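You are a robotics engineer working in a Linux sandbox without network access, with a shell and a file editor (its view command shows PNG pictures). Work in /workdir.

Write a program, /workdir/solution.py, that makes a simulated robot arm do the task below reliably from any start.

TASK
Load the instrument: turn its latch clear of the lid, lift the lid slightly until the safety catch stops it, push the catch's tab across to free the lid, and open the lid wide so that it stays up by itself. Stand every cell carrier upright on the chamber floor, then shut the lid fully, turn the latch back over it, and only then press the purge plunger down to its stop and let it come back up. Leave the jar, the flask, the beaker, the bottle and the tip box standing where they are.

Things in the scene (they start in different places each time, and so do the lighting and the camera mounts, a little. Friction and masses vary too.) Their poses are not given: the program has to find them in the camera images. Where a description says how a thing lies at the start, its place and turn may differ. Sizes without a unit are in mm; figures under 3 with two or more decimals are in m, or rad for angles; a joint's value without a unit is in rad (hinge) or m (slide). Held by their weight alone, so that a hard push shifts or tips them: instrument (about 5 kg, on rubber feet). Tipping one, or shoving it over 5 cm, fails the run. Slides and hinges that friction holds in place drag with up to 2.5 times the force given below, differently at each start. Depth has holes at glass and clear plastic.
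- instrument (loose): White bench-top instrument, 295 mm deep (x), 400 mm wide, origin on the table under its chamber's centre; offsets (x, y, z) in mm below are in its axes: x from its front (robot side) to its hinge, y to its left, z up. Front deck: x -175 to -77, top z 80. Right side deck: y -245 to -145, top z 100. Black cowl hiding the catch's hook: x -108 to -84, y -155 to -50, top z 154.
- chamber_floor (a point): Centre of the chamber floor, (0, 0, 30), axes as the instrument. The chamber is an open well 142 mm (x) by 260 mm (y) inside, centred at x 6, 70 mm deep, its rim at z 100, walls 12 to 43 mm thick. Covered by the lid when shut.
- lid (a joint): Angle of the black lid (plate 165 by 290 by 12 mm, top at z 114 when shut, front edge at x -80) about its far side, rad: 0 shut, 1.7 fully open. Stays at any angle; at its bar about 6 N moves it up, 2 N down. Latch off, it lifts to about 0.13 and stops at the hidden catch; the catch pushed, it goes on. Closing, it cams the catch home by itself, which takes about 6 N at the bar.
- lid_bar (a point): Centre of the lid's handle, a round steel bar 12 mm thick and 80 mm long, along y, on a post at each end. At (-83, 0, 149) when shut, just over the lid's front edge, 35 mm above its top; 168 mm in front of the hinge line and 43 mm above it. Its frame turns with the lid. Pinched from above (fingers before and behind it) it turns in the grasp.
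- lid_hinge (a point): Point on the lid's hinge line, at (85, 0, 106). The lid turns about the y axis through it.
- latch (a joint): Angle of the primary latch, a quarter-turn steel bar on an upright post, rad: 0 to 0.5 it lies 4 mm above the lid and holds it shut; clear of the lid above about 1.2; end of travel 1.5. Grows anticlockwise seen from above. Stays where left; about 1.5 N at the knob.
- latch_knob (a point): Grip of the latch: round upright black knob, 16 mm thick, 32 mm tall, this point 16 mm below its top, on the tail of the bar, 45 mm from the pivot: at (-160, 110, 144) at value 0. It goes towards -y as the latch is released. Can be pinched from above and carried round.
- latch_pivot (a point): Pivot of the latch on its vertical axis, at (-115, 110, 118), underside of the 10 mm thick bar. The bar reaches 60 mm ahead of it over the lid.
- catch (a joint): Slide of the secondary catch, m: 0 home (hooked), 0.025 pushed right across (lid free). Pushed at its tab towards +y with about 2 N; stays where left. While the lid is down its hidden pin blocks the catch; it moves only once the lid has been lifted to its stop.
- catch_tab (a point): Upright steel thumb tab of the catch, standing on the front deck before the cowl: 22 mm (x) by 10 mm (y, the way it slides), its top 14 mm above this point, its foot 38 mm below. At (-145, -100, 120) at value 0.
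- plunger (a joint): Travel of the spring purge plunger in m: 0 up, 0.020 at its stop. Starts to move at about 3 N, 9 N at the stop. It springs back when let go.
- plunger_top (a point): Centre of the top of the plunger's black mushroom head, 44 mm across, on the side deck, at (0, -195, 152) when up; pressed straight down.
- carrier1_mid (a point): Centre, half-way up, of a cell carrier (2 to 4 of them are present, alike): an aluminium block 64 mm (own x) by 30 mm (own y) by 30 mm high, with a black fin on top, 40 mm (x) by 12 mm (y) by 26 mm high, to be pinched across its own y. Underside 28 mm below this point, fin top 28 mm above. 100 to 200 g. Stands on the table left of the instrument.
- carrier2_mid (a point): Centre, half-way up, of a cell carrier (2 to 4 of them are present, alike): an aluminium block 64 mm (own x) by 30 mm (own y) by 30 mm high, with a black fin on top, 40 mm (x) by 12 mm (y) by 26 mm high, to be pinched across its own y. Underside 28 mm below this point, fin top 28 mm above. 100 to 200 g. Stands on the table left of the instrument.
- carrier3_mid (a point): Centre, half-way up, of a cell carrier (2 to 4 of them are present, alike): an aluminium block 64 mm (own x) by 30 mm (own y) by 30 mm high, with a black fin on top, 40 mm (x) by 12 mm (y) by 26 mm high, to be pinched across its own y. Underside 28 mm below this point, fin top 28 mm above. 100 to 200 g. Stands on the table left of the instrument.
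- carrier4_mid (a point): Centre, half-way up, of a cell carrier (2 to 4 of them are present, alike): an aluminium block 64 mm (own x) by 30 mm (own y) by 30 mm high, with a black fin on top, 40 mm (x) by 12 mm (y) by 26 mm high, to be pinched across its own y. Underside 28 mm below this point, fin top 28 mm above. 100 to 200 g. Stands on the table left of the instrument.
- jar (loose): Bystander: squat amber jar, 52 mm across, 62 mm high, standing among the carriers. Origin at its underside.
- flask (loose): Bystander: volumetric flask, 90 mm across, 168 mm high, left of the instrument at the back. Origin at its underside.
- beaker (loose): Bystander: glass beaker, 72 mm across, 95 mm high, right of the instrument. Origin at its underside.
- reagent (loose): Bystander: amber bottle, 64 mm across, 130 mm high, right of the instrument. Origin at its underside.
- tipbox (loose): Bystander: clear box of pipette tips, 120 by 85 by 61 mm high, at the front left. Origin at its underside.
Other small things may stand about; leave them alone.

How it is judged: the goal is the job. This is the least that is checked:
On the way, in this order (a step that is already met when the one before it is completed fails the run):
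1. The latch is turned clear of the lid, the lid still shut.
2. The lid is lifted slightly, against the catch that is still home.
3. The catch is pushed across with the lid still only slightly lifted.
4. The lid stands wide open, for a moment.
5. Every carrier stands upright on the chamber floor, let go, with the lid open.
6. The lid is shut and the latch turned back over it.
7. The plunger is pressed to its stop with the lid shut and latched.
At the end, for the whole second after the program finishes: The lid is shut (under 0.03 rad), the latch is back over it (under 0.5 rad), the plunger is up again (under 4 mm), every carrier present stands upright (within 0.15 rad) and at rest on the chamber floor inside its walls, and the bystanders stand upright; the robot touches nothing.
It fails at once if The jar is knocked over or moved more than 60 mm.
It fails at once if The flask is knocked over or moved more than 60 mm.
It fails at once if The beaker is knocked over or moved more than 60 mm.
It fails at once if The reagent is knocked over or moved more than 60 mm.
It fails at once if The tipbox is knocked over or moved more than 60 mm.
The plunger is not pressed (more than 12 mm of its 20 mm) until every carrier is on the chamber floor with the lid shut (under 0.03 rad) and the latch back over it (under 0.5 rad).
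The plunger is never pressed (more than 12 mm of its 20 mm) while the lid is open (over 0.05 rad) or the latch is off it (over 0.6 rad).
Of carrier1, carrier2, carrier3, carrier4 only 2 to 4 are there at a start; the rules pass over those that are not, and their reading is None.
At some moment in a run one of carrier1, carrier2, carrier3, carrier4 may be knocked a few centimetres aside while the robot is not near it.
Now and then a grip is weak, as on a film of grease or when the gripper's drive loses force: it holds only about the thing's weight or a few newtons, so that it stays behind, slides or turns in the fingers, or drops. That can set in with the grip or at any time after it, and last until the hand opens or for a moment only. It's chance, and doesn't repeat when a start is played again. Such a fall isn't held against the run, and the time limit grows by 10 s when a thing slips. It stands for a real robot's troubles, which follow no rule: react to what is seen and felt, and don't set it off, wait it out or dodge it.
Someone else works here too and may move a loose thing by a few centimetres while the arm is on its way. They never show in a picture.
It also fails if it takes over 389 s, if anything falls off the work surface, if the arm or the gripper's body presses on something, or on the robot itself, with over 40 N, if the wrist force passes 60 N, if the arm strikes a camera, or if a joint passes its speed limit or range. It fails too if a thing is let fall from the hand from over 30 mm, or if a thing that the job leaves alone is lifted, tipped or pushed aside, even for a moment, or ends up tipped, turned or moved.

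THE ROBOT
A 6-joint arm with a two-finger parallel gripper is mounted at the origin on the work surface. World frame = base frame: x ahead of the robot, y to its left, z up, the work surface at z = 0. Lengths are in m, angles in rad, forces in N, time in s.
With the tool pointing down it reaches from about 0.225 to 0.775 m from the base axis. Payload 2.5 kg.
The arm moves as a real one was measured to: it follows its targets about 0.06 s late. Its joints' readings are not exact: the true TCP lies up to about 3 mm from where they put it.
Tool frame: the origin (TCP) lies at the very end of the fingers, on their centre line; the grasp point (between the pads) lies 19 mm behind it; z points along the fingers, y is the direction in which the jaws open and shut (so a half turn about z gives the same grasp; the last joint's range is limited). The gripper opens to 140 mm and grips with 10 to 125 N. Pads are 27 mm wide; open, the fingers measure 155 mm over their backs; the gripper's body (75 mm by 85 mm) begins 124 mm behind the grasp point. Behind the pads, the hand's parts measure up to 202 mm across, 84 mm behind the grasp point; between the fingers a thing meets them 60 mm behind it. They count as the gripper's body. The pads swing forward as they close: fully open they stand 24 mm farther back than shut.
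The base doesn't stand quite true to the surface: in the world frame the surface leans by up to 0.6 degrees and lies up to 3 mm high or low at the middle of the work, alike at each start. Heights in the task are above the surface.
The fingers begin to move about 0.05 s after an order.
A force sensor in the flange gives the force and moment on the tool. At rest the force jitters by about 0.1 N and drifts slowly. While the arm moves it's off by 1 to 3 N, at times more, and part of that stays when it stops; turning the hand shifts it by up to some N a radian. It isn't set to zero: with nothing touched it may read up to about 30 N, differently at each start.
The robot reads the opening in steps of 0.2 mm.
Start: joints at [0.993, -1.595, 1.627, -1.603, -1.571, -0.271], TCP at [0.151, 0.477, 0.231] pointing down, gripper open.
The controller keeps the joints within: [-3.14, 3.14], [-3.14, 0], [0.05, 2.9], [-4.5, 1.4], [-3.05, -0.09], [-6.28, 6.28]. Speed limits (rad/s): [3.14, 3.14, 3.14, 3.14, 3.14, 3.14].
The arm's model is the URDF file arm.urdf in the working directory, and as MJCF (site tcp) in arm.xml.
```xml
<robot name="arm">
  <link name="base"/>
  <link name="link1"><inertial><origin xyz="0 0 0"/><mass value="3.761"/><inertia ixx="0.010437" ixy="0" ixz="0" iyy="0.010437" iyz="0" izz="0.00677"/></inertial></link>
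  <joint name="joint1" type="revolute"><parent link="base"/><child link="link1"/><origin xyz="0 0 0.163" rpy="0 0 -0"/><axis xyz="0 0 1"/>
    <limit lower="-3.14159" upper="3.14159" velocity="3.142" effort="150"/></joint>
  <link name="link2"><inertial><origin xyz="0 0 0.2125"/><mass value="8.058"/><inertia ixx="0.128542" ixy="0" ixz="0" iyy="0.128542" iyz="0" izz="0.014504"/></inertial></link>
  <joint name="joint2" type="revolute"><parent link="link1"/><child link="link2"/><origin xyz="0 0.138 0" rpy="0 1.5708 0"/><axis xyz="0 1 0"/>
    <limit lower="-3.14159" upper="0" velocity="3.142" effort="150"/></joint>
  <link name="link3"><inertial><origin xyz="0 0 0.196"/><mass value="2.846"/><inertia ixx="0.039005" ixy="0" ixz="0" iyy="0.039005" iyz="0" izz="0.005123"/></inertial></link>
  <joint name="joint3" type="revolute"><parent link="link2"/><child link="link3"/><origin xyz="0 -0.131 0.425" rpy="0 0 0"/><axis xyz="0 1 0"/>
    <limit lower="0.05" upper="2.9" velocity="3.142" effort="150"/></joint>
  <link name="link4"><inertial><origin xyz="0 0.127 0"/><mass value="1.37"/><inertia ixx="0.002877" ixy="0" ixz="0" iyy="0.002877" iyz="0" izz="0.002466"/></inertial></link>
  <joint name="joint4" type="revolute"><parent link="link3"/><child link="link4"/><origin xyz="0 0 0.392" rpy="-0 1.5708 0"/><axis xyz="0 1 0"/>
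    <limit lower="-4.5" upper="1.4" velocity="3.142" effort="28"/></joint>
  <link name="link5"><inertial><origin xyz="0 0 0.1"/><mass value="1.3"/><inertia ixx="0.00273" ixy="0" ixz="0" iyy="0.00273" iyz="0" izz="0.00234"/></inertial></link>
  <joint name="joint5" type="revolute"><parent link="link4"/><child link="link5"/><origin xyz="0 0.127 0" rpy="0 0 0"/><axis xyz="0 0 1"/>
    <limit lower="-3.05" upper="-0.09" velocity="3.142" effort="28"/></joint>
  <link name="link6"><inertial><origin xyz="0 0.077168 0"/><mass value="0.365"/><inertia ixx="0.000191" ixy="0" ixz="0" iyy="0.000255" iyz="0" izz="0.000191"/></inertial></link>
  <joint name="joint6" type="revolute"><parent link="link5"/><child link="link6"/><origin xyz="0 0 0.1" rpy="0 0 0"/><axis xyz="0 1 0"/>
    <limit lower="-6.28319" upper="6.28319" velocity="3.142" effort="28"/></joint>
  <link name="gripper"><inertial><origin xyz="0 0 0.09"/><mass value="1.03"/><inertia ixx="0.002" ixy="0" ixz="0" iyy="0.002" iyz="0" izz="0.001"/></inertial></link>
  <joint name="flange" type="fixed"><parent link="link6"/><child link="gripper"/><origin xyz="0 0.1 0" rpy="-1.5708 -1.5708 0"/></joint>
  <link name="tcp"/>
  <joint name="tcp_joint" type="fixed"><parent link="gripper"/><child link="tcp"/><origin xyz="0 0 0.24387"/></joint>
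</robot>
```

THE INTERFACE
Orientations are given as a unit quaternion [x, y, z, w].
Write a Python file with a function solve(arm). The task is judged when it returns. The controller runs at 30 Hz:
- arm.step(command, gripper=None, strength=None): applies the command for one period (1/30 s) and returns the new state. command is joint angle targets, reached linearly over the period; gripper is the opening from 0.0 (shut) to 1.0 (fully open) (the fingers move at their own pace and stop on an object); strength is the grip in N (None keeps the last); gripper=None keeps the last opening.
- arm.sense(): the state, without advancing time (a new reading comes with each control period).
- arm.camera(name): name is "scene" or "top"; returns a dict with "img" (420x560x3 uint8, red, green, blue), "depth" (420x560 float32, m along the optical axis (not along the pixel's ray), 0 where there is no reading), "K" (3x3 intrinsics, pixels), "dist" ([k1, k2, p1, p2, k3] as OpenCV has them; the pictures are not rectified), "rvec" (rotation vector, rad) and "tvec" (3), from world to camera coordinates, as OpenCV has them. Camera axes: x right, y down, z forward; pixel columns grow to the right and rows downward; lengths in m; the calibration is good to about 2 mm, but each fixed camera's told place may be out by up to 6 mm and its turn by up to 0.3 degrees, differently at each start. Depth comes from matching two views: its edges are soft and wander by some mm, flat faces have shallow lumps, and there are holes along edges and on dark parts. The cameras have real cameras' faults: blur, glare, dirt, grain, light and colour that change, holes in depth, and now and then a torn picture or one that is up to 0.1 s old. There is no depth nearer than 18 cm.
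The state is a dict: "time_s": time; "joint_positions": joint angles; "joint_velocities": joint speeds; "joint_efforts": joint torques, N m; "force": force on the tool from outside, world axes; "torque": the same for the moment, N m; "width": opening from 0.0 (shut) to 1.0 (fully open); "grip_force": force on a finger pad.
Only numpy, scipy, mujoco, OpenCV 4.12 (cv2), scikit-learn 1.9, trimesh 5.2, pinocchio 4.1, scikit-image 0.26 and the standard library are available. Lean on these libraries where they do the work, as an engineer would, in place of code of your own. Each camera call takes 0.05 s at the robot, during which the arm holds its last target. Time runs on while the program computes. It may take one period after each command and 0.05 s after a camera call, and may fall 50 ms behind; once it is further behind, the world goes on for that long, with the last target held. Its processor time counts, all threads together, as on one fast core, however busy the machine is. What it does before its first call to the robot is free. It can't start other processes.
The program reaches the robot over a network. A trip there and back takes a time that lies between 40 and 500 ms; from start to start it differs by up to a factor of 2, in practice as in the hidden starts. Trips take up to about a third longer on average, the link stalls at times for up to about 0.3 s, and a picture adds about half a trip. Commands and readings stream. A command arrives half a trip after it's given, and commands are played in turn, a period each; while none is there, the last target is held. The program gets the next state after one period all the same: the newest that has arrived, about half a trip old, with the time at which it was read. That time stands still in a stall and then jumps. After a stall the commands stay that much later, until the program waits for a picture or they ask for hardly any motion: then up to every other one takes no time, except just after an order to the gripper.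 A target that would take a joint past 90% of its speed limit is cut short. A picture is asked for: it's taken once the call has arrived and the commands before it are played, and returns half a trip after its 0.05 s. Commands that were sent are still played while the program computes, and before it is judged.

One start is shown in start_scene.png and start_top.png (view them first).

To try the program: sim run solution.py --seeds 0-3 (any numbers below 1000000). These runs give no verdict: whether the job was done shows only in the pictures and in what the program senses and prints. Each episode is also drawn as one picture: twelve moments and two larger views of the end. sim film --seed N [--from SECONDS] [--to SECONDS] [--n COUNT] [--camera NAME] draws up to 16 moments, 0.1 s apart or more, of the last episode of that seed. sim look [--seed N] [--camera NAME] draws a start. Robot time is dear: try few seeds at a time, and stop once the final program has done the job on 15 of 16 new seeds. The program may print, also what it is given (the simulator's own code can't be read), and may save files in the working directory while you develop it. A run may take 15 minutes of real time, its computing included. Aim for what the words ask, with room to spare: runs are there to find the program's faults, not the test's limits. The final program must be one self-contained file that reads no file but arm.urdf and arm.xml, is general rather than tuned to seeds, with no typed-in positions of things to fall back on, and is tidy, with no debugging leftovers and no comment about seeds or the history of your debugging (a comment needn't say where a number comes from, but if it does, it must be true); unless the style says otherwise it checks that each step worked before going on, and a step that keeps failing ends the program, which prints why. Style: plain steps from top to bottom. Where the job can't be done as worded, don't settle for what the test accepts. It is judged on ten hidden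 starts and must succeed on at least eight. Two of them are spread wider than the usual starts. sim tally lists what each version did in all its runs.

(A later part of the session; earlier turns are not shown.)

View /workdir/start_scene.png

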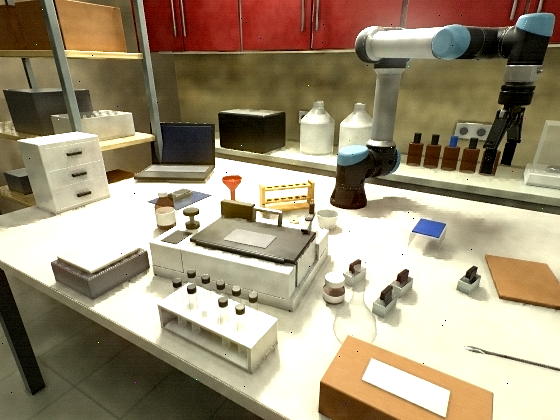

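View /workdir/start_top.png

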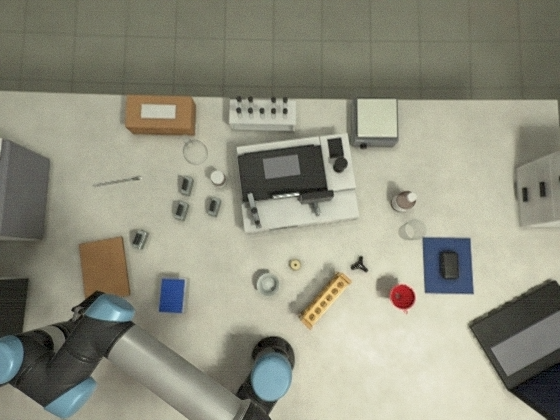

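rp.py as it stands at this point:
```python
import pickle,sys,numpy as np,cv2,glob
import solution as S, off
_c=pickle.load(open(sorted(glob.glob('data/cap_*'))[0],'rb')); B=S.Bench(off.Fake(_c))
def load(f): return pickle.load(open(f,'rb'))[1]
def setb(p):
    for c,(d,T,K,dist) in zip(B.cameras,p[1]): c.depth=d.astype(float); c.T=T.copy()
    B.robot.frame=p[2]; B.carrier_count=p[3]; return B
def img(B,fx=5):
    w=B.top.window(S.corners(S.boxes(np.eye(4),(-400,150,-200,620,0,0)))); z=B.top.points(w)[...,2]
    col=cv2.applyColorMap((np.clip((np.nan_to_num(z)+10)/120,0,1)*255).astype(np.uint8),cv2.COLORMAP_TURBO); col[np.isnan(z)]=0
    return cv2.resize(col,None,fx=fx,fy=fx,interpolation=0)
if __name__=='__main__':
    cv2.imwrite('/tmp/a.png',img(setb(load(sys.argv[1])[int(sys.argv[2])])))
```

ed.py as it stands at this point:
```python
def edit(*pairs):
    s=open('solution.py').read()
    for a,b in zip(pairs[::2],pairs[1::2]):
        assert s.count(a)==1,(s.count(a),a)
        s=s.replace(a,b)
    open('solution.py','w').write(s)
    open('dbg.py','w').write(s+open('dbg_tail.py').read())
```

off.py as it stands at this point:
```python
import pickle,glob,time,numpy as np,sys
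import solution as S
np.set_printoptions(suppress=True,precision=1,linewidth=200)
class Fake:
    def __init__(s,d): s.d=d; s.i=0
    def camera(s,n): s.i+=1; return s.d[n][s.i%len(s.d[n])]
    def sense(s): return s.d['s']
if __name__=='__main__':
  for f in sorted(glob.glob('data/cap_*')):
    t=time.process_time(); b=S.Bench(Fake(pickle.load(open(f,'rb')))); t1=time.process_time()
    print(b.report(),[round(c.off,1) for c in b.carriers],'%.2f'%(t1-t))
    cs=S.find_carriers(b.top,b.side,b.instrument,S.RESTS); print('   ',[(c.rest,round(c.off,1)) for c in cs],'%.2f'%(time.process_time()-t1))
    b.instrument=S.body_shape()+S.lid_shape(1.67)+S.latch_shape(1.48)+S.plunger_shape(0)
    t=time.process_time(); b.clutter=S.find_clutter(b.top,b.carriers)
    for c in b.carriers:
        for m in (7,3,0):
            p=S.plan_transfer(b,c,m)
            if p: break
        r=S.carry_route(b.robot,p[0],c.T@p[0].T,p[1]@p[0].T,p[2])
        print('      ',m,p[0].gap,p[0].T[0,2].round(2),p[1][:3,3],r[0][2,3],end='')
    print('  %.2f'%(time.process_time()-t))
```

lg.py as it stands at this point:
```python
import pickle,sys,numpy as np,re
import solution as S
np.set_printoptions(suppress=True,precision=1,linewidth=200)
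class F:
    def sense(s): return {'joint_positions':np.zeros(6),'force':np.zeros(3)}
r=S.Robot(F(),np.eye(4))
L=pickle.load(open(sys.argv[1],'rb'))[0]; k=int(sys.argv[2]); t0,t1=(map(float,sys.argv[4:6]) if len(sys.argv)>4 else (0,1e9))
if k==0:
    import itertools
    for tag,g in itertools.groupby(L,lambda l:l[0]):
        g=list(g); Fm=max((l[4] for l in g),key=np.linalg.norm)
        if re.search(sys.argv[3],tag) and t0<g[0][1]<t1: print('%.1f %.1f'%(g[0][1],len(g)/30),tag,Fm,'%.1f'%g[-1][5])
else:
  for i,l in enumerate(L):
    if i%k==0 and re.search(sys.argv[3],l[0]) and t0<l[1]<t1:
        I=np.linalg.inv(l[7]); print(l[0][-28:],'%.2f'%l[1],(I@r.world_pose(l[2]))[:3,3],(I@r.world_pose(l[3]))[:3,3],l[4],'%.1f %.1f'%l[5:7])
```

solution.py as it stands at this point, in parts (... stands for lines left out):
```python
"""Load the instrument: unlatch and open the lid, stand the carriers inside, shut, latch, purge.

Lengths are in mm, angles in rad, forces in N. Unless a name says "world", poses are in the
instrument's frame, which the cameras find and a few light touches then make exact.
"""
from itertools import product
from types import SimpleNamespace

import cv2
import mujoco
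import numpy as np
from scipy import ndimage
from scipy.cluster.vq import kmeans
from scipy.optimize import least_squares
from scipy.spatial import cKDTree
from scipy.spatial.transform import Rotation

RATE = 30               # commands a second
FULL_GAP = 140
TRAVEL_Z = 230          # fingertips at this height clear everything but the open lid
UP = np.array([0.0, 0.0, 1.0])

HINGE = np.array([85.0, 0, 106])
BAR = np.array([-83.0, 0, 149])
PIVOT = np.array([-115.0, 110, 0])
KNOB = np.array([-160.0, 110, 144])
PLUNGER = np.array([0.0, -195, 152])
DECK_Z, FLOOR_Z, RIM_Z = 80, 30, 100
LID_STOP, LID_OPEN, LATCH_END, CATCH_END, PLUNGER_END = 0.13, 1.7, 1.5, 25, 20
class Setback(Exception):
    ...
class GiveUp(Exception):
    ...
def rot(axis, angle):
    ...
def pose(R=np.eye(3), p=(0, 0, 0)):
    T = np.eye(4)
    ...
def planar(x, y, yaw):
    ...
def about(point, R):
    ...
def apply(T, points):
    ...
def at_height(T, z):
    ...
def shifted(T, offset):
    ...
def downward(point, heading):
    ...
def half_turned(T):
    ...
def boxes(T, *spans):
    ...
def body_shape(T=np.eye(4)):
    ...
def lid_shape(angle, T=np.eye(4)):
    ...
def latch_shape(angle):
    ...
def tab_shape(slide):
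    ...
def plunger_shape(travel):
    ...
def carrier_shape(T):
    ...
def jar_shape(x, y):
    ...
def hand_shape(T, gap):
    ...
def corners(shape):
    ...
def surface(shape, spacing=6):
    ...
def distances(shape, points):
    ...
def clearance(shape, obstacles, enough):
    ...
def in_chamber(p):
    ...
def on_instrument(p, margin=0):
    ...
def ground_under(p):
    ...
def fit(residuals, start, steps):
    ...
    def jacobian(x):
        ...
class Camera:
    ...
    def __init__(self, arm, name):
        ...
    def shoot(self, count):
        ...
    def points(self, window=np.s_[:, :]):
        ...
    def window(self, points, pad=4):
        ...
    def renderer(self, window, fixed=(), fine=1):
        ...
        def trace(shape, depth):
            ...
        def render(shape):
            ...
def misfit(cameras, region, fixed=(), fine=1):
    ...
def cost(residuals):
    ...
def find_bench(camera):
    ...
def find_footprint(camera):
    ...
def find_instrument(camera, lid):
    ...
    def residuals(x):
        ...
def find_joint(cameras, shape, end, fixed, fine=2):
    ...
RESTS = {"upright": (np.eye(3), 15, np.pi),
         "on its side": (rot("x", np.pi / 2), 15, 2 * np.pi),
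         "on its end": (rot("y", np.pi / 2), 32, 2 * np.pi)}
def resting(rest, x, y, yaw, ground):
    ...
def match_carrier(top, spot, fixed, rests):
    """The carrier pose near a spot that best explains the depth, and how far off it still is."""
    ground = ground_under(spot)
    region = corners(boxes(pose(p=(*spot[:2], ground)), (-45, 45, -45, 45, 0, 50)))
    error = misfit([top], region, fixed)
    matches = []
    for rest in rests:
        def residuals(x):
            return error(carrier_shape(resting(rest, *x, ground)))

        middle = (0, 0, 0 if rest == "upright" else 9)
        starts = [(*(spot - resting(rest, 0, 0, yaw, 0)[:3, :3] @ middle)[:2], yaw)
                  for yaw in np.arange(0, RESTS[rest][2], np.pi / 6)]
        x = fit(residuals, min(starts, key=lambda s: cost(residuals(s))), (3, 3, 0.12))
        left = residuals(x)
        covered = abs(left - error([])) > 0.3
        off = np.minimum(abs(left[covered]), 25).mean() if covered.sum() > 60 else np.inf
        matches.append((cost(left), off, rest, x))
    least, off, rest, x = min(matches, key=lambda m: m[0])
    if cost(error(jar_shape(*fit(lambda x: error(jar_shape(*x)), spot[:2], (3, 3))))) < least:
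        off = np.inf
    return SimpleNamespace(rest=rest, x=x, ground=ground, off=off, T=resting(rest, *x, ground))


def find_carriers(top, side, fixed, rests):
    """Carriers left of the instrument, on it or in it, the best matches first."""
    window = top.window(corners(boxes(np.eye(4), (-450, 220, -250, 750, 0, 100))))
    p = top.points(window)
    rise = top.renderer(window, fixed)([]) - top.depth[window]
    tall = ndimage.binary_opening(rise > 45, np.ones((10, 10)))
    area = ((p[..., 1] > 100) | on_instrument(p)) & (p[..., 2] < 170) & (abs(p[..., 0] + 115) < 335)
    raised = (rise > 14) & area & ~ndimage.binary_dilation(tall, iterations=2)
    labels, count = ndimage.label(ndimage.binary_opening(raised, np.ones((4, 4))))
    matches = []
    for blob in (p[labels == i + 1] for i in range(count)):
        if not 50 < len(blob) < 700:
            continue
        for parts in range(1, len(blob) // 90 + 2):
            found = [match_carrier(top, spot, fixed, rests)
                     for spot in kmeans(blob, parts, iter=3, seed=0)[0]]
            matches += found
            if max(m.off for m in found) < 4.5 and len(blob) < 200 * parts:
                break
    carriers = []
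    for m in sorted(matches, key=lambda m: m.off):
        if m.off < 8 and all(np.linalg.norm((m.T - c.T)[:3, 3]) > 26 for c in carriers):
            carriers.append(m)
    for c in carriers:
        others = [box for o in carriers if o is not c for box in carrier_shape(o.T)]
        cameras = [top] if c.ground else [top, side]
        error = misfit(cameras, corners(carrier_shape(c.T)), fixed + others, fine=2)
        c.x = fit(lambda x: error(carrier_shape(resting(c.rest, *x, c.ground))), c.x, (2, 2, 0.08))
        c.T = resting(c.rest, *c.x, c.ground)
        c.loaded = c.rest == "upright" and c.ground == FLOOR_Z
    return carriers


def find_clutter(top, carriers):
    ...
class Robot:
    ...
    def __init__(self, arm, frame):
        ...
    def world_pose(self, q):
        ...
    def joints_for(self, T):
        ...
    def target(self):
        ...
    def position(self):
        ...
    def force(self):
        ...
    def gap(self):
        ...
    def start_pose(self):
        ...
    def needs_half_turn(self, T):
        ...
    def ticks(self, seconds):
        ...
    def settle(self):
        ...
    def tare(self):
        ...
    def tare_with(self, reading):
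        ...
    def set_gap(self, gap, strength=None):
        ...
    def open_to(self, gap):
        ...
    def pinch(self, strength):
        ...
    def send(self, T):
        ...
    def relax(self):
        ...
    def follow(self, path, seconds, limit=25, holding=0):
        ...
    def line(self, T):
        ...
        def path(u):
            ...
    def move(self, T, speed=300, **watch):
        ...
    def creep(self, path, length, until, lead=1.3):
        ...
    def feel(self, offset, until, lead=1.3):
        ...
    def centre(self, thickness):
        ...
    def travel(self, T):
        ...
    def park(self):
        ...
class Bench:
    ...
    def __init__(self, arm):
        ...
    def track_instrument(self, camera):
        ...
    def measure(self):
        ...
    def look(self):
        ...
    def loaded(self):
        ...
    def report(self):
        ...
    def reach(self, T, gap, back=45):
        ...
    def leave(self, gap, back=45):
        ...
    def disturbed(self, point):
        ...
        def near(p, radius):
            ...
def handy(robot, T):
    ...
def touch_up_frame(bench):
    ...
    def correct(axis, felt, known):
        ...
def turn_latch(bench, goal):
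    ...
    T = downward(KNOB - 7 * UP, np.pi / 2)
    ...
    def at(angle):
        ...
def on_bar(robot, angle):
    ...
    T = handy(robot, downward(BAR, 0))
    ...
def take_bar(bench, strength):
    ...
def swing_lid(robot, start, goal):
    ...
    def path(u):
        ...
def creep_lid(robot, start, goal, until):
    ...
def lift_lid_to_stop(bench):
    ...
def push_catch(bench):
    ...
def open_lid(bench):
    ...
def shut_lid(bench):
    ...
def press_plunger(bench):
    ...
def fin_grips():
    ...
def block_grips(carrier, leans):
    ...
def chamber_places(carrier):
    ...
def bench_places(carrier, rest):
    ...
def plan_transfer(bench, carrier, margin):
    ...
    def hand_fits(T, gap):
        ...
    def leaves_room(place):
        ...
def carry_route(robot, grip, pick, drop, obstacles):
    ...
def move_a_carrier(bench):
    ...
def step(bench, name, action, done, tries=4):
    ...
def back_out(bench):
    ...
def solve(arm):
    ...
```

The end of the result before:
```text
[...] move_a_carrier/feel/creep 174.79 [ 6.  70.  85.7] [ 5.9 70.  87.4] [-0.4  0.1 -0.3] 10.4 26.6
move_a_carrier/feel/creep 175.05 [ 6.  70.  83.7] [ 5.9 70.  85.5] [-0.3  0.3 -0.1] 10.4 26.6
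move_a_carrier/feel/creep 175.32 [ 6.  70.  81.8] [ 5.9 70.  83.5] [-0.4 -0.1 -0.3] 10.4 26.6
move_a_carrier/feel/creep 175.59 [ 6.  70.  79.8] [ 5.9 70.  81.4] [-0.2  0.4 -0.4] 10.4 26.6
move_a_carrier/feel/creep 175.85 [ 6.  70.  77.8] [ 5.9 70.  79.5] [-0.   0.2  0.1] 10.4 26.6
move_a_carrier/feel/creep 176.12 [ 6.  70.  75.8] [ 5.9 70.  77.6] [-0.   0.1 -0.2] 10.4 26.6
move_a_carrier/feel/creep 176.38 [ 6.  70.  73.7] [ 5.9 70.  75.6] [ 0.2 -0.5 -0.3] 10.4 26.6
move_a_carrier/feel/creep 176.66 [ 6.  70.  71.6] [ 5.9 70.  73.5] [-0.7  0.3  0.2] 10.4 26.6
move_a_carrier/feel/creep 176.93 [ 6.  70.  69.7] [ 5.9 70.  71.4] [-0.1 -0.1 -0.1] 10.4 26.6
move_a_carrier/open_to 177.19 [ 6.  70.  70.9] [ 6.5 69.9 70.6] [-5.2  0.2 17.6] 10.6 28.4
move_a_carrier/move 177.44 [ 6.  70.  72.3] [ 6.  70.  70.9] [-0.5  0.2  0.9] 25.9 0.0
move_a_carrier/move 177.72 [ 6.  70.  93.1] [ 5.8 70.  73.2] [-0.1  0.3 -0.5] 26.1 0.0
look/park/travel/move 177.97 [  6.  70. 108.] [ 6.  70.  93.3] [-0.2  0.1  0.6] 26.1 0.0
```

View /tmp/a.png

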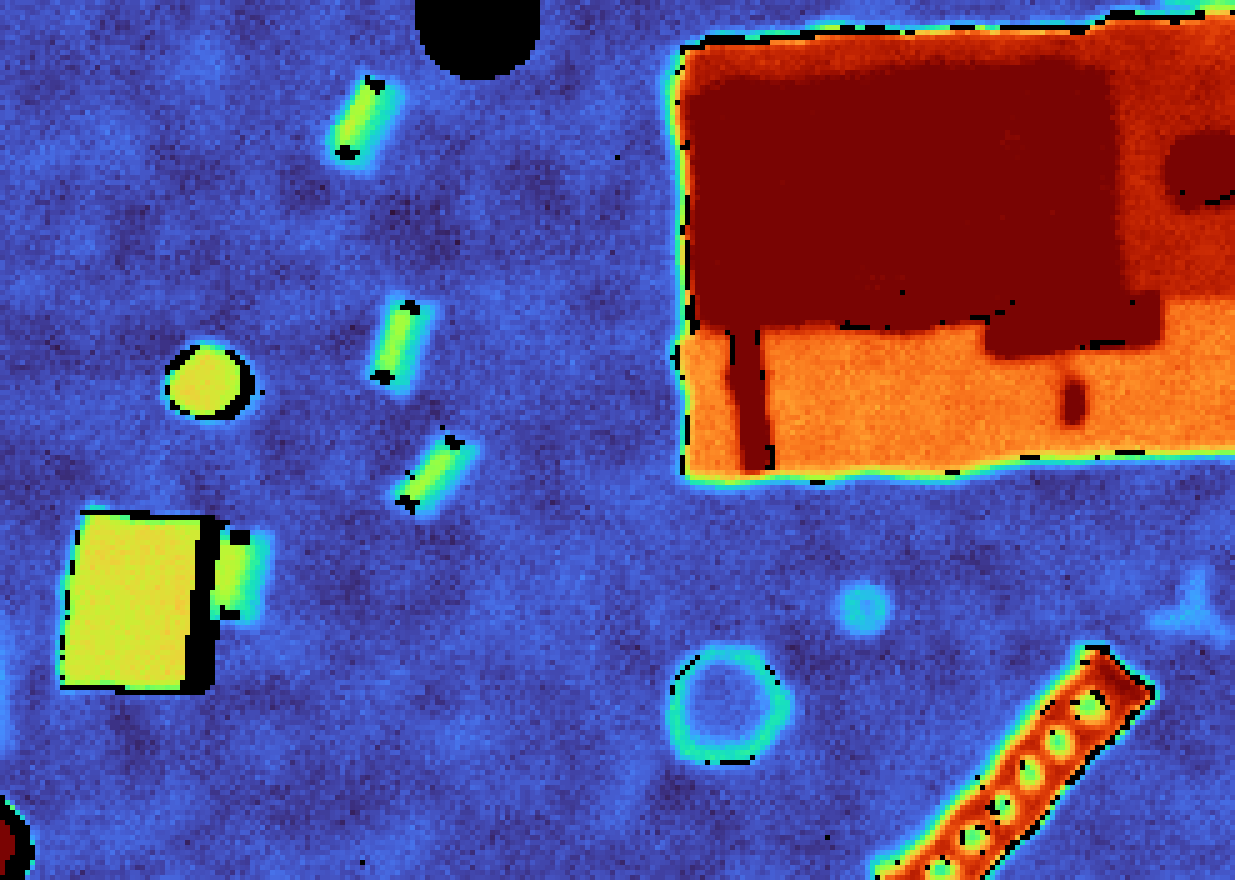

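```bash
cd /workdir; cat > t3.py <<'E'
from rp import *
np.set_printoptions(suppress=True,precision=1,linewidth=200)
b=setb(load('logs/229222191.pkl')[1]); 
m0=S.match_carrier
def m(*a):
    r=m0(*a); print(a[1],r.rest,r.x,r.off); return r
S.match_carrier=m
b.measure()
p=b.top.points(); 
E
python t3.py; sim tally
```

```text
[ 98.1 370.   35.5] upright [ 98.2 374.1   2.6] 2.5149424106259888
[-63.9 351.8  33.9] upright [-62.5 353.4   2.8] 3.2911867667670265
[-85.8 478.4  56.9] upright [-85.8 484.5   1.7] inf
[-93.5 485.3  58.4] upright [-87.3 484.5   1.6] inf
[-77.8 471.3  55.5] upright [-83.1 479.6   0.7] inf
[-156.7  328.5   35. ] upright [-156.7  332.2    2.4] 4.41443704338204
[-218.6  461.7   38.8] upright [-218.2  468.6   -0.2] inf
[-208.3  460.6   42.3] upright [-218.1  468.8    2.9] inf
[-232.1  463.2   34.4] upright [-218.2  468.7   -0.2] inf
[-346.   170.    25.4] upright [-343.7  163.1    0.7] 11.249886560921718
[-351.1  120.2   25.6] upright [-345.7  121.1    2.3] 10.40502761893256
version 1, cap.py: 2 runs, on seeds 0-1; peak wrist force 0 N, highest fall 0 mm, largest shift of a thing to be left alone 0 mm
version 2, cap.py: 10 runs, on seeds 2-11; peak wrist force 0 N, highest fall 0 mm, largest shift of a thing to be left alone 0 mm
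version 3, e1.py: 1 runs, on seeds 2; peak wrist force 29 N, highest fall 0 mm, largest shift of a thing to be left alone 0 mm
version 4, dbg.py: 2 runs, on seeds 0,2; peak wrist force 26 N, highest fall 0 mm, largest shift of a thing to be left alone 0 mm
version 5, dbg.py: 4 runs, on seeds 0,8-9,11; peak wrist force 34 N, highest fall 0 mm, largest shift of a thing to be left alone 3 mm
The program as it stands hasn't run.
```

```bash
cd /workdir; python - <<'E'
from ed import edit
edit('''from itertools import product
''','''from copy import copy
from itertools import product
''',
'''from scipy.spatial.transform import Rotation
''','''from scipy.spatial.transform import Rotation
from skimage.morphology import disk
''',
'''    matches = []
    for rest in rests:
        def residuals(x):''','''    bare = error([])

    def offness(shape):
        left = error(shape)
        covered = abs(left - bare) > 0.3
        return np.minimum(abs(left[covered]), 25).mean() if covered.sum() > 60 else np.inf

    matches = []
    for rest in rests:
        def residuals(x):''',
'''        left = residuals(x)
        covered = abs(left - error([])) > 0.3
        off = np.minimum(abs(left[covered]), 25).mean() if covered.sum() > 60 else np.inf
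        matches.append((cost(left), off, rest, x))
    least, off, rest, x = min(matches, key=lambda m: m[0])
    if cost(error(jar_shape(*fit(lambda x: error(jar_shape(*x)), spot[:2], (3, 3))))) < least:
        off = np.inf
''','''        matches.append((cost(residuals(x)), rest, x))
    _, rest, x = min(matches, key=lambda m: m[0])
    off = offness(carrier_shape(resting(rest, *x, ground)))
    if offness(jar_shape(*fit(lambda x: error(jar_shape(*x)), spot[:2], (3, 3)))) < off:
        off = np.inf
''',
'''    tall = ndimage.binary_opening(rise > 45, np.ones((10, 10)))
    area = ((p[..., 1] > 100) | on_instrument(p)) & (p[..., 2] < 170) & (abs(p[..., 0] + 115) < 335)
    raised = (rise > 14) & area & ~ndimage.binary_dilation(tall, iterations=2)
''','''    # Tops too broad and high for a carrier, like the jar's and the tip box's, are left out.
    broad = ndimage.binary_opening(rise > 54, disk(5))
    broad = ndimage.binary_dilation(broad, disk(3))
    top = copy(top)
    top.depth = top.depth.copy()
    top.depth[window][broad] = np.nan
    area = (p[..., 1] > 150) & (p[..., 1] < 760) & (abs(p[..., 0] + 115) < 335) | on_instrument(p)
    raised = (rise > 14) & area & (p[..., 2] < 170) & ~broad
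''')
E
python t3.py;  OMP_NUM_THREADS=1 python off.py | grep '^    \[' | sed 's/np.float32//g'
```

```text
[ 98.1 370.   35.5] upright [ 98.2 374.1   2.6] 2.5149424106259888
[-63.9 351.8  33.9] upright [-62.5 353.4   2.8] 3.2911867667670265
[-85.8 478.4  56.9] upright [-85.8 484.5   1.7] inf
[-93.5 485.3  58.4] upright [-87.3 484.5   1.6] inf
[-77.8 471.3  55.5] upright [-83.1 479.6   0.7] inf
[-156.7  328.5   35. ] upright [-156.7  332.2    2.4] 4.41443704338204
[-218.6  461.7   38.8] upright [-218.2  468.6   -0.2] 3.256992485687023
[-346.   170.    25.4] upright [-343.7  163.1    0.7] 11.249886560921718
    [('upright', (3.2)), ('upright', (3.6)), ('upright', (3.7))] 1.01
    [('upright', (2.3)), ('upright', (3.1))] 0.45
    [('upright', (2.4)), ('upright', (2.4)), ('upright', (2.6)), ('upright', (2.6))] 0.44
    [('upright', (3.3)), ('upright', (3.3))] 1.06
    [('upright', (2.9)), ('upright', (2.9))] 0.44
    [('upright', (3.2)), ('upright', (3.5))] 0.22
    [('upright', (2.7)), ('upright', (3.5)), ('upright', (3.7))] 0.59
    [('upright', (2.4)), ('upright', (2.7)), ('upright', (2.9)), ('upright', (3.3))] 0.58
    [('upright', (3.0)), ('upright', (3.1)), ('upright', (3.6)), ('upright', (3.8))] 0.96
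    [('upright', (2.6)), ('upright', (2.7)), ('upright', (2.7)), ('upright', (3.8))] 0.51
    [('upright', (2.3)), ('upright', (3.3))] 1.69
    [('upright', (2.7)), ('upright', (3.2)), ('upright', (3.4)), ('upright', (4.5))] 2.04
```

```bash
cd /workdir; python lg.py logs/228411094.pkl 3 . 118 119.2; echo; python lg.py logs/229222191.pkl 3 . 91 93.5; echo; python lg.py logs/229231577.pkl 3 . 85.8 88; for f in logs/229*; do echo $f; python lg.py $f 0 'lid|plunger/|catch/f|centre$' | grep -v -e reach -e leave -e set_gap; done
```

```text
move_a_carrier/travel/move 118.04 [-15.5 349.7 196.2] [-15.3 349.4 229.4] [-1.6 -1.9  0.8] 36.0 0.0
move_a_carrier/travel/move 118.13 [-15.5 349.7 170. ] [-15.  349.6 223.3] [-3.  -1.3  2.1] 36.0 0.0
move_a_carrier/travel/move 118.24 [-15.5 349.7 143.8] [-15.2 349.8 203.6] [-1.7 -0.9  2.1] 36.0 0.0
move_a_carrier/travel/move 118.33 [-15.5 349.7 122.5] [-15.3 349.8 182.8] [-3.5 -1.6  1.7] 36.0 0.0
move_a_carrier/travel/move 118.44 [-15.5 349.7 110.9] [-15.5 349.7 151.6] [-0.4 -3.7  0.7] 36.0 0.0
move_a_carrier/tare 119.14 [-15.5 349.7 110. ] [-15.5 349.7 110. ] [-2.5 -1.2  0.7] 36.0 0.0

move_a_carrier/travel/move 91.06 [-146.4  416.8  230. ] [-186.6  447.1  230. ] [ 0.9 -0.1 -1.2] 36.0 0.0
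move_a_carrier/travel/move 91.16 [-130.9  405.1  230. ] [-169.3  434.1  230. ] [-0.1  0.3 -0.7] 36.0 0.0
move_a_carrier/travel/move 91.26 [-103.5  384.3  230. ] [-152.7  421.5  230. ] [-0.   0.5 -1.6] 36.0 0.0
move_a_carrier/travel/move 91.34 [-81.9 368.1 230. ] [-139.4  411.5  230. ] [ 0.5 -0.1  0.2] 36.0 0.0
move_a_carrier/travel/move 91.45 [-67.9 357.5 230. ] [-116.   394.   230.2] [ 0.3  1.4 -0.3] 36.0 0.0
move_a_carrier/travel/move 91.55 [-62.9 353.7 230. ] [-91.5 375.4 230. ] [ 1.  -0.9  1. ] 36.0 0.0
move_a_carrier/travel/move 91.66 [-62.9 353.7 222.7] [-72.5 360.9 229.8] [ 1.8 -1.4 -0.3] 36.0 0.0
move_a_carrier/travel/move 91.76 [-62.9 353.7 204.1] [-63.9 354.3 229.8] [ 1.  -0.9 -0.4] 36.0 0.0
move_a_carrier/travel/move 91.86 [-62.9 353.7 179. ] [-62.4 353.5 226.7] [ 0.4 -0.1  2.2] 36.0 0.0
move_a_carrier/travel/move 91.96 [-62.9 353.7 152.2] [-62.4 353.7 212.4] [0.  0.  0.6] 36.0 0.0
move_a_carrier/travel/move 92.04 [-62.9 353.7 128.7] [-62.6 353.8 193.6] [-0.  -0.6  0.7] 36.0 0.0
move_a_carrier/travel/move 92.14 [-62.9 353.7 113.4] [-62.7 353.7 167.1] [-0.7  0.2  1.1] 36.0 0.0
back_out/settle 92.99 [-62.9 353.7 110. ] [-62.9 353.7 110. ] [ 0.2 -0.2  0. ] 36.0 0.0
back_out/move 93.08 [-62.9 353.7 112.3] [-62.9 353.7 110. ] [ 0.4 -0.1 -0.1] 36.0 0.0
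back_out/move 93.17 [-62.9 353.7 118.2] [-62.9 353.7 110. ] [-0.2 -0.3 -0.1] 36.0 0.0
back_out/move 93.28 [-62.9 353.7 126.4] [-63.  353.7 111.2] [ 0.3 -0.6 -0.4] 36.0 0.0
back_out/move 93.38 [-62.9 353.7 135.6] [-63.  353.7 115. ] [-0.2  0.2 -0.1] 36.0 0.0
back_out/move 93.48 [-62.9 353.7 144.2] [-62.9 353.7 123. ] [ 0.7  0.7 -0.3] 36.0 0.0

move_a_carrier/travel/move 85.82 [-192.9  419.5  230. ] [-234.3  479.1  230.1] [-0.8  0.1 -1. ] 36.0 0.0
move_a_carrier/travel/move 85.91 [-179.2  399.7  230. ] [-213.2  448.8  230.1] [-0.5  0.6 -0.8] 36.0 0.0
move_a_carrier/travel/move 86.02 [-172.3  389.9  230. ] [-192.5  419.   230. ] [ 1.6 -0.8  0.8] 36.0 0.0
move_a_carrier/travel/move 86.10 [-171.8  389.2  226.6] [-180.8  402.2  230. ] [ 2.3 -1.5  0. ] 36.0 0.0
move_a_carrier/travel/move 86.22 [-171.8  389.2  211.2] [-172.4  390.   229.9] [ 0.6 -1.4  0.2] 36.0 0.0
move_a_carrier/travel/move 86.32 [-171.8  389.2  187.8] [-171.4  389.   226. ] [ 0.7 -0.8  2.5] 36.0 0.0
move_a_carrier/travel/move 86.42 [-171.8  389.2  161. ] [-171.4  389.2  210.7] [ 0.4 -1.1  2.4] 36.0 0.0
move_a_carrier/travel/move 86.50 [-171.8  389.2  135.9] [-171.5  389.2  191.3] [ 0.4 -1.5  0.9] 36.0 0.0
move_a_carrier/travel/move 86.61 [-171.8  389.2  117.3] [-171.7  389.2  162.6] [ 0.2  0.6 -0.1] 36.0 0.0
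move_a_carrier/travel/move 86.72 [-171.8  389.2  110. ] [-171.9  389.2  135.4] [ 0.9 -0.9 -0.6] 36.0 0.0
move_a_carrier/tare 87.38 [-171.8  389.2  110. ] [-171.8  389.2  110. ] [ 0.2 -0.1 -0.2] 36.0 0.0
move_a_carrier/tare 87.49 [-171.8  389.2  110. ] [-171.8  389.2  110. ] [ 0.2 -0.   0.1] 36.0 0.0
move_a_carrier/move 87.58 [-171.8  389.2  108.1] [-171.8  389.2  110. ] [-0.2 -0.3  0.2] 36.0 0.0
move_a_carrier/move 87.68 [-171.8  389.2   99.6] [-171.8  389.2  110. ] [-0.1 -0.1  0.1] 36.0 0.0
move_a_carrier/move 87.78 [-171.8  389.2   88. ] [-171.7  389.2  108.5] [ 0.3 -0.3  0.5] 36.0 0.0
move_a_carrier/move 87.89 [-171.8  389.2   77. ] [-171.6  389.2   99.4] [ 0.8  0.2 -0.1] 36.0 0.0
move_a_carrier/move 87.99 [-171.8  389.2   70.5] [-171.7  389.2   87.8] [-0.5 -0.7  0.6] 36.0 0.0
logs/229197365.pkl
18.6 0.7 touch_up_frame/centre [-19.2  -1.3  12.4] 11.2
25.5 0.4 touch_up_frame/centre [-1.3  1.4  2.4] 104.5
47.6 0.6 lift_lid_to_stop/take_bar/pinch [-0.9  0.3  1.4] 10.1
48.2 1.1 lift_lid_to_stop/swing_lid [  1.7  -0.2 -10.5] 10.1
49.3 4.1 lift_lid_to_stop/creep_lid/creep [ -2.9  -0.5 -15.3] 10.1
53.5 0.0 lift_lid_to_stop/relax [ -3.1  -0.5 -15. ] 10.1
62.3 3.2 push_catch/feel/creep [ -1.4 -10.6  -1.8] -0.0
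74.4 0.7 open_lid/take_bar/pinch [ 1.3  0.1 -0.1] 10.1
75.2 2.7 open_lid/creep_lid/creep [  2.1  -0.  -12.2] 10.1
77.8 6.0 open_lid/swing_lid [-25.8   1.3  15.8] 9.9
83.8 0.7 open_lid/settle [-6.8  3.3  4.7] 9.9
161.4 0.6 shut_lid/take_bar/pinch [2.2 0.2 0.6] 10.1
162.0 6.1 shut_lid/swing_lid [ 6.1 -1.5 13.6] 9.9
168.1 5.6 shut_lid/creep_lid/creep [-2.8 -2.3 25.7] 10.1
173.7 0.0 shut_lid/relax [-2.8 -2.5 25.9] 10.1
195.1 0.4 press_plunger/tare/settle [1.  0.4 0.4] 0.0
195.5 0.2 press_plunger/tare [0.  0.4 0.7] 0.0
195.7 1.3 press_plunger/move [-1.7  0.4  5.6] 0.0
197.0 3.3 press_plunger/feel/creep [-5.5  1.2 15.3] 0.0
200.3 1.2 press_plunger/move [-5.4  1.4 15.4] 0.0
logs/229222191.pkl
17.5 1.0 touch_up_frame/centre [-19.3   2.4  11.8] 11.2
24.3 1.0 touch_up_frame/centre [-2.4  9.9  8.6] 104.5
47.0 0.6 lift_lid_to_stop/take_bar/pinch [0.1 1.  1.4] 10.1
47.7 1.1 lift_lid_to_stop/swing_lid [ -0.1  -1.7 -10.9] 10.1
48.8 2.6 lift_lid_to_stop/creep_lid/creep [ -3.   -3.2 -15.9] 10.1
51.4 0.0 lift_lid_to_stop/relax [ -3.1  -3.3 -16.2] 9.9
61.0 3.4 push_catch/feel/creep [  1.5 -11.8  -5.6] -0.0
73.6 0.6 open_lid/take_bar/pinch [1.7 0.6 0.5] 10.1
74.1 2.4 open_lid/creep_lid/creep [  2.3  -1.8 -12. ] 10.1
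76.6 6.0 open_lid/swing_lid [-21.7   1.4  14.2] 9.9
82.6 0.7 open_lid/settle [-7.5 -1.6  4.3] 9.9
170.3 0.7 shut_lid/take_bar/pinch [-6.6  1.1 -1. ] 10.1
171.0 6.1 shut_lid/swing_lid [ 6.2  2.3 12.6] 10.1
177.0 4.7 shut_lid/creep_lid/creep [-2.1  7.9 26.9] 10.1
181.8 0.0 shut_lid/relax [-2.5  8.3 28.9] 10.1
203.8 0.3 press_plunger/tare/settle [ 0.2 -0.4 -0.5] 0.0
204.0 0.2 press_plunger/tare [ 0.1 -0.1  0.5] 0.0
204.2 1.3 press_plunger/move [-1.8  1.3  5.7] 0.0
205.5 4.9 press_plunger/feel/creep [-4.5  3.8 13.9] 0.0
210.4 1.3 press_plunger/move [-4.5  3.8 13.6] 0.0
logs/229231577.pkl
15.3 0.8 touch_up_frame/centre [-19.3   3.5  11.4] 11.2
21.9 0.4 touch_up_frame/centre [-1.2  1.6  2.7] 104.5
43.6 0.5 lift_lid_to_stop/take_bar/pinch [-0.8  1.4  8.2] 10.1
44.2 1.1 lift_lid_to_stop/swing_lid [ -0.5  -2.5 -11. ] 10.1
45.3 2.2 lift_lid_to_stop/creep_lid/creep [ -2.6  -3.8 -16.3] 9.9
47.5 0.0 lift_lid_to_stop/relax [ -2.6  -3.7 -16.8] 9.9
56.9 3.2 push_catch/feel/creep [  1.1 -11.   -7. ] -0.0
69.4 0.6 open_lid/take_bar/pinch [ 1.2 -1.1 -1.5] 10.1
69.9 2.3 open_lid/creep_lid/creep [  2.6  -2.1 -12.3] 10.1
72.2 6.0 open_lid/swing_lid [-19.6   3.8  16.2] 9.9
78.2 0.7 open_lid/settle [-8.1  0.   3.8] 9.9
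173.9 0.6 shut_lid/take_bar/pinch [-6.6  1.4 -0.9] 10.1
174.5 6.1 shut_lid/swing_lid [ 6.4  1.3 16. ] 10.1
180.6 4.6 shut_lid/creep_lid/creep [-0.9  6.9 29.2] 10.1
185.2 0.0 shut_lid/relax [-0.8  7.4 29.8] 10.1
206.8 0.3 press_plunger/tare/settle [ 0.3 -0.5 -0.6] 0.0
207.1 0.2 press_plunger/tare [0.4 0.2 0.6] 0.0
207.2 1.3 press_plunger/move [-1.5  1.3  5.8] 0.0
208.6 4.6 press_plunger/feel/creep [-4.3  3.1 12.8] 0.0
213.1 1.2 press_plunger/move [-4.4  3.2 12.7] 0.0
logs/229253666.pkl
18.7 0.7 touch_up_frame/centre [ 8.4 -0.2 -3.9] 11.1
25.3 0.7 touch_up_frame/centre [-4.2 13.8 13.4] 104.5
48.3 0.6 lift_lid_to_stop/take_bar/pinch [-1.3  0.5  0.7] 10.1
49.0 1.1 lift_lid_to_stop/swing_lid [ -0.1  -1.2 -11.5] 10.1
50.1 3.0 lift_lid_to_stop/creep_lid/creep [ -3.2  -2.  -17.3] 10.1
53.1 0.0 lift_lid_to_stop/relax [ -3.1  -2.  -17.4] 10.1
62.8 3.5 push_catch/feel/creep [  1.3 -10.5  -4.1] -0.0
75.7 0.6 open_lid/take_bar/pinch [-1.5  0.2  1.3] 10.1
76.3 2.3 open_lid/creep_lid/creep [  0.   -1.5 -10.4] 10.1
78.6 6.0 open_lid/swing_lid [-22.5  -0.6  16.7] 9.9
84.6 0.8 open_lid/settle [-8.8 -3.   4.8] 9.9
188.4 0.6 shut_lid/take_bar/pinch [ 0.5 -0.3  1.1] 10.1
189.0 6.1 shut_lid/swing_lid [ 5.5  2.5 14.8] 10.1
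195.0 4.9 shut_lid/creep_lid/creep [-2.   6.2 27.4] 10.1
199.9 0.0 shut_lid/relax [-2.4  6.4 28.5] 10.1
221.9 0.3 press_plunger/tare/settle [-0.6  0.1  0.5] 0.0
222.1 0.2 press_plunger/tare [-0.4  0.2  0.6] 0.0
222.3 1.3 press_plunger/move [-1.9  1.1  5.5] 0.0
223.7 4.9 press_plunger/feel/creep [-4.5  3.2 13.9] 0.0
228.6 1.2 press_plunger/move [-4.7  3.  13.6] 0.0
```

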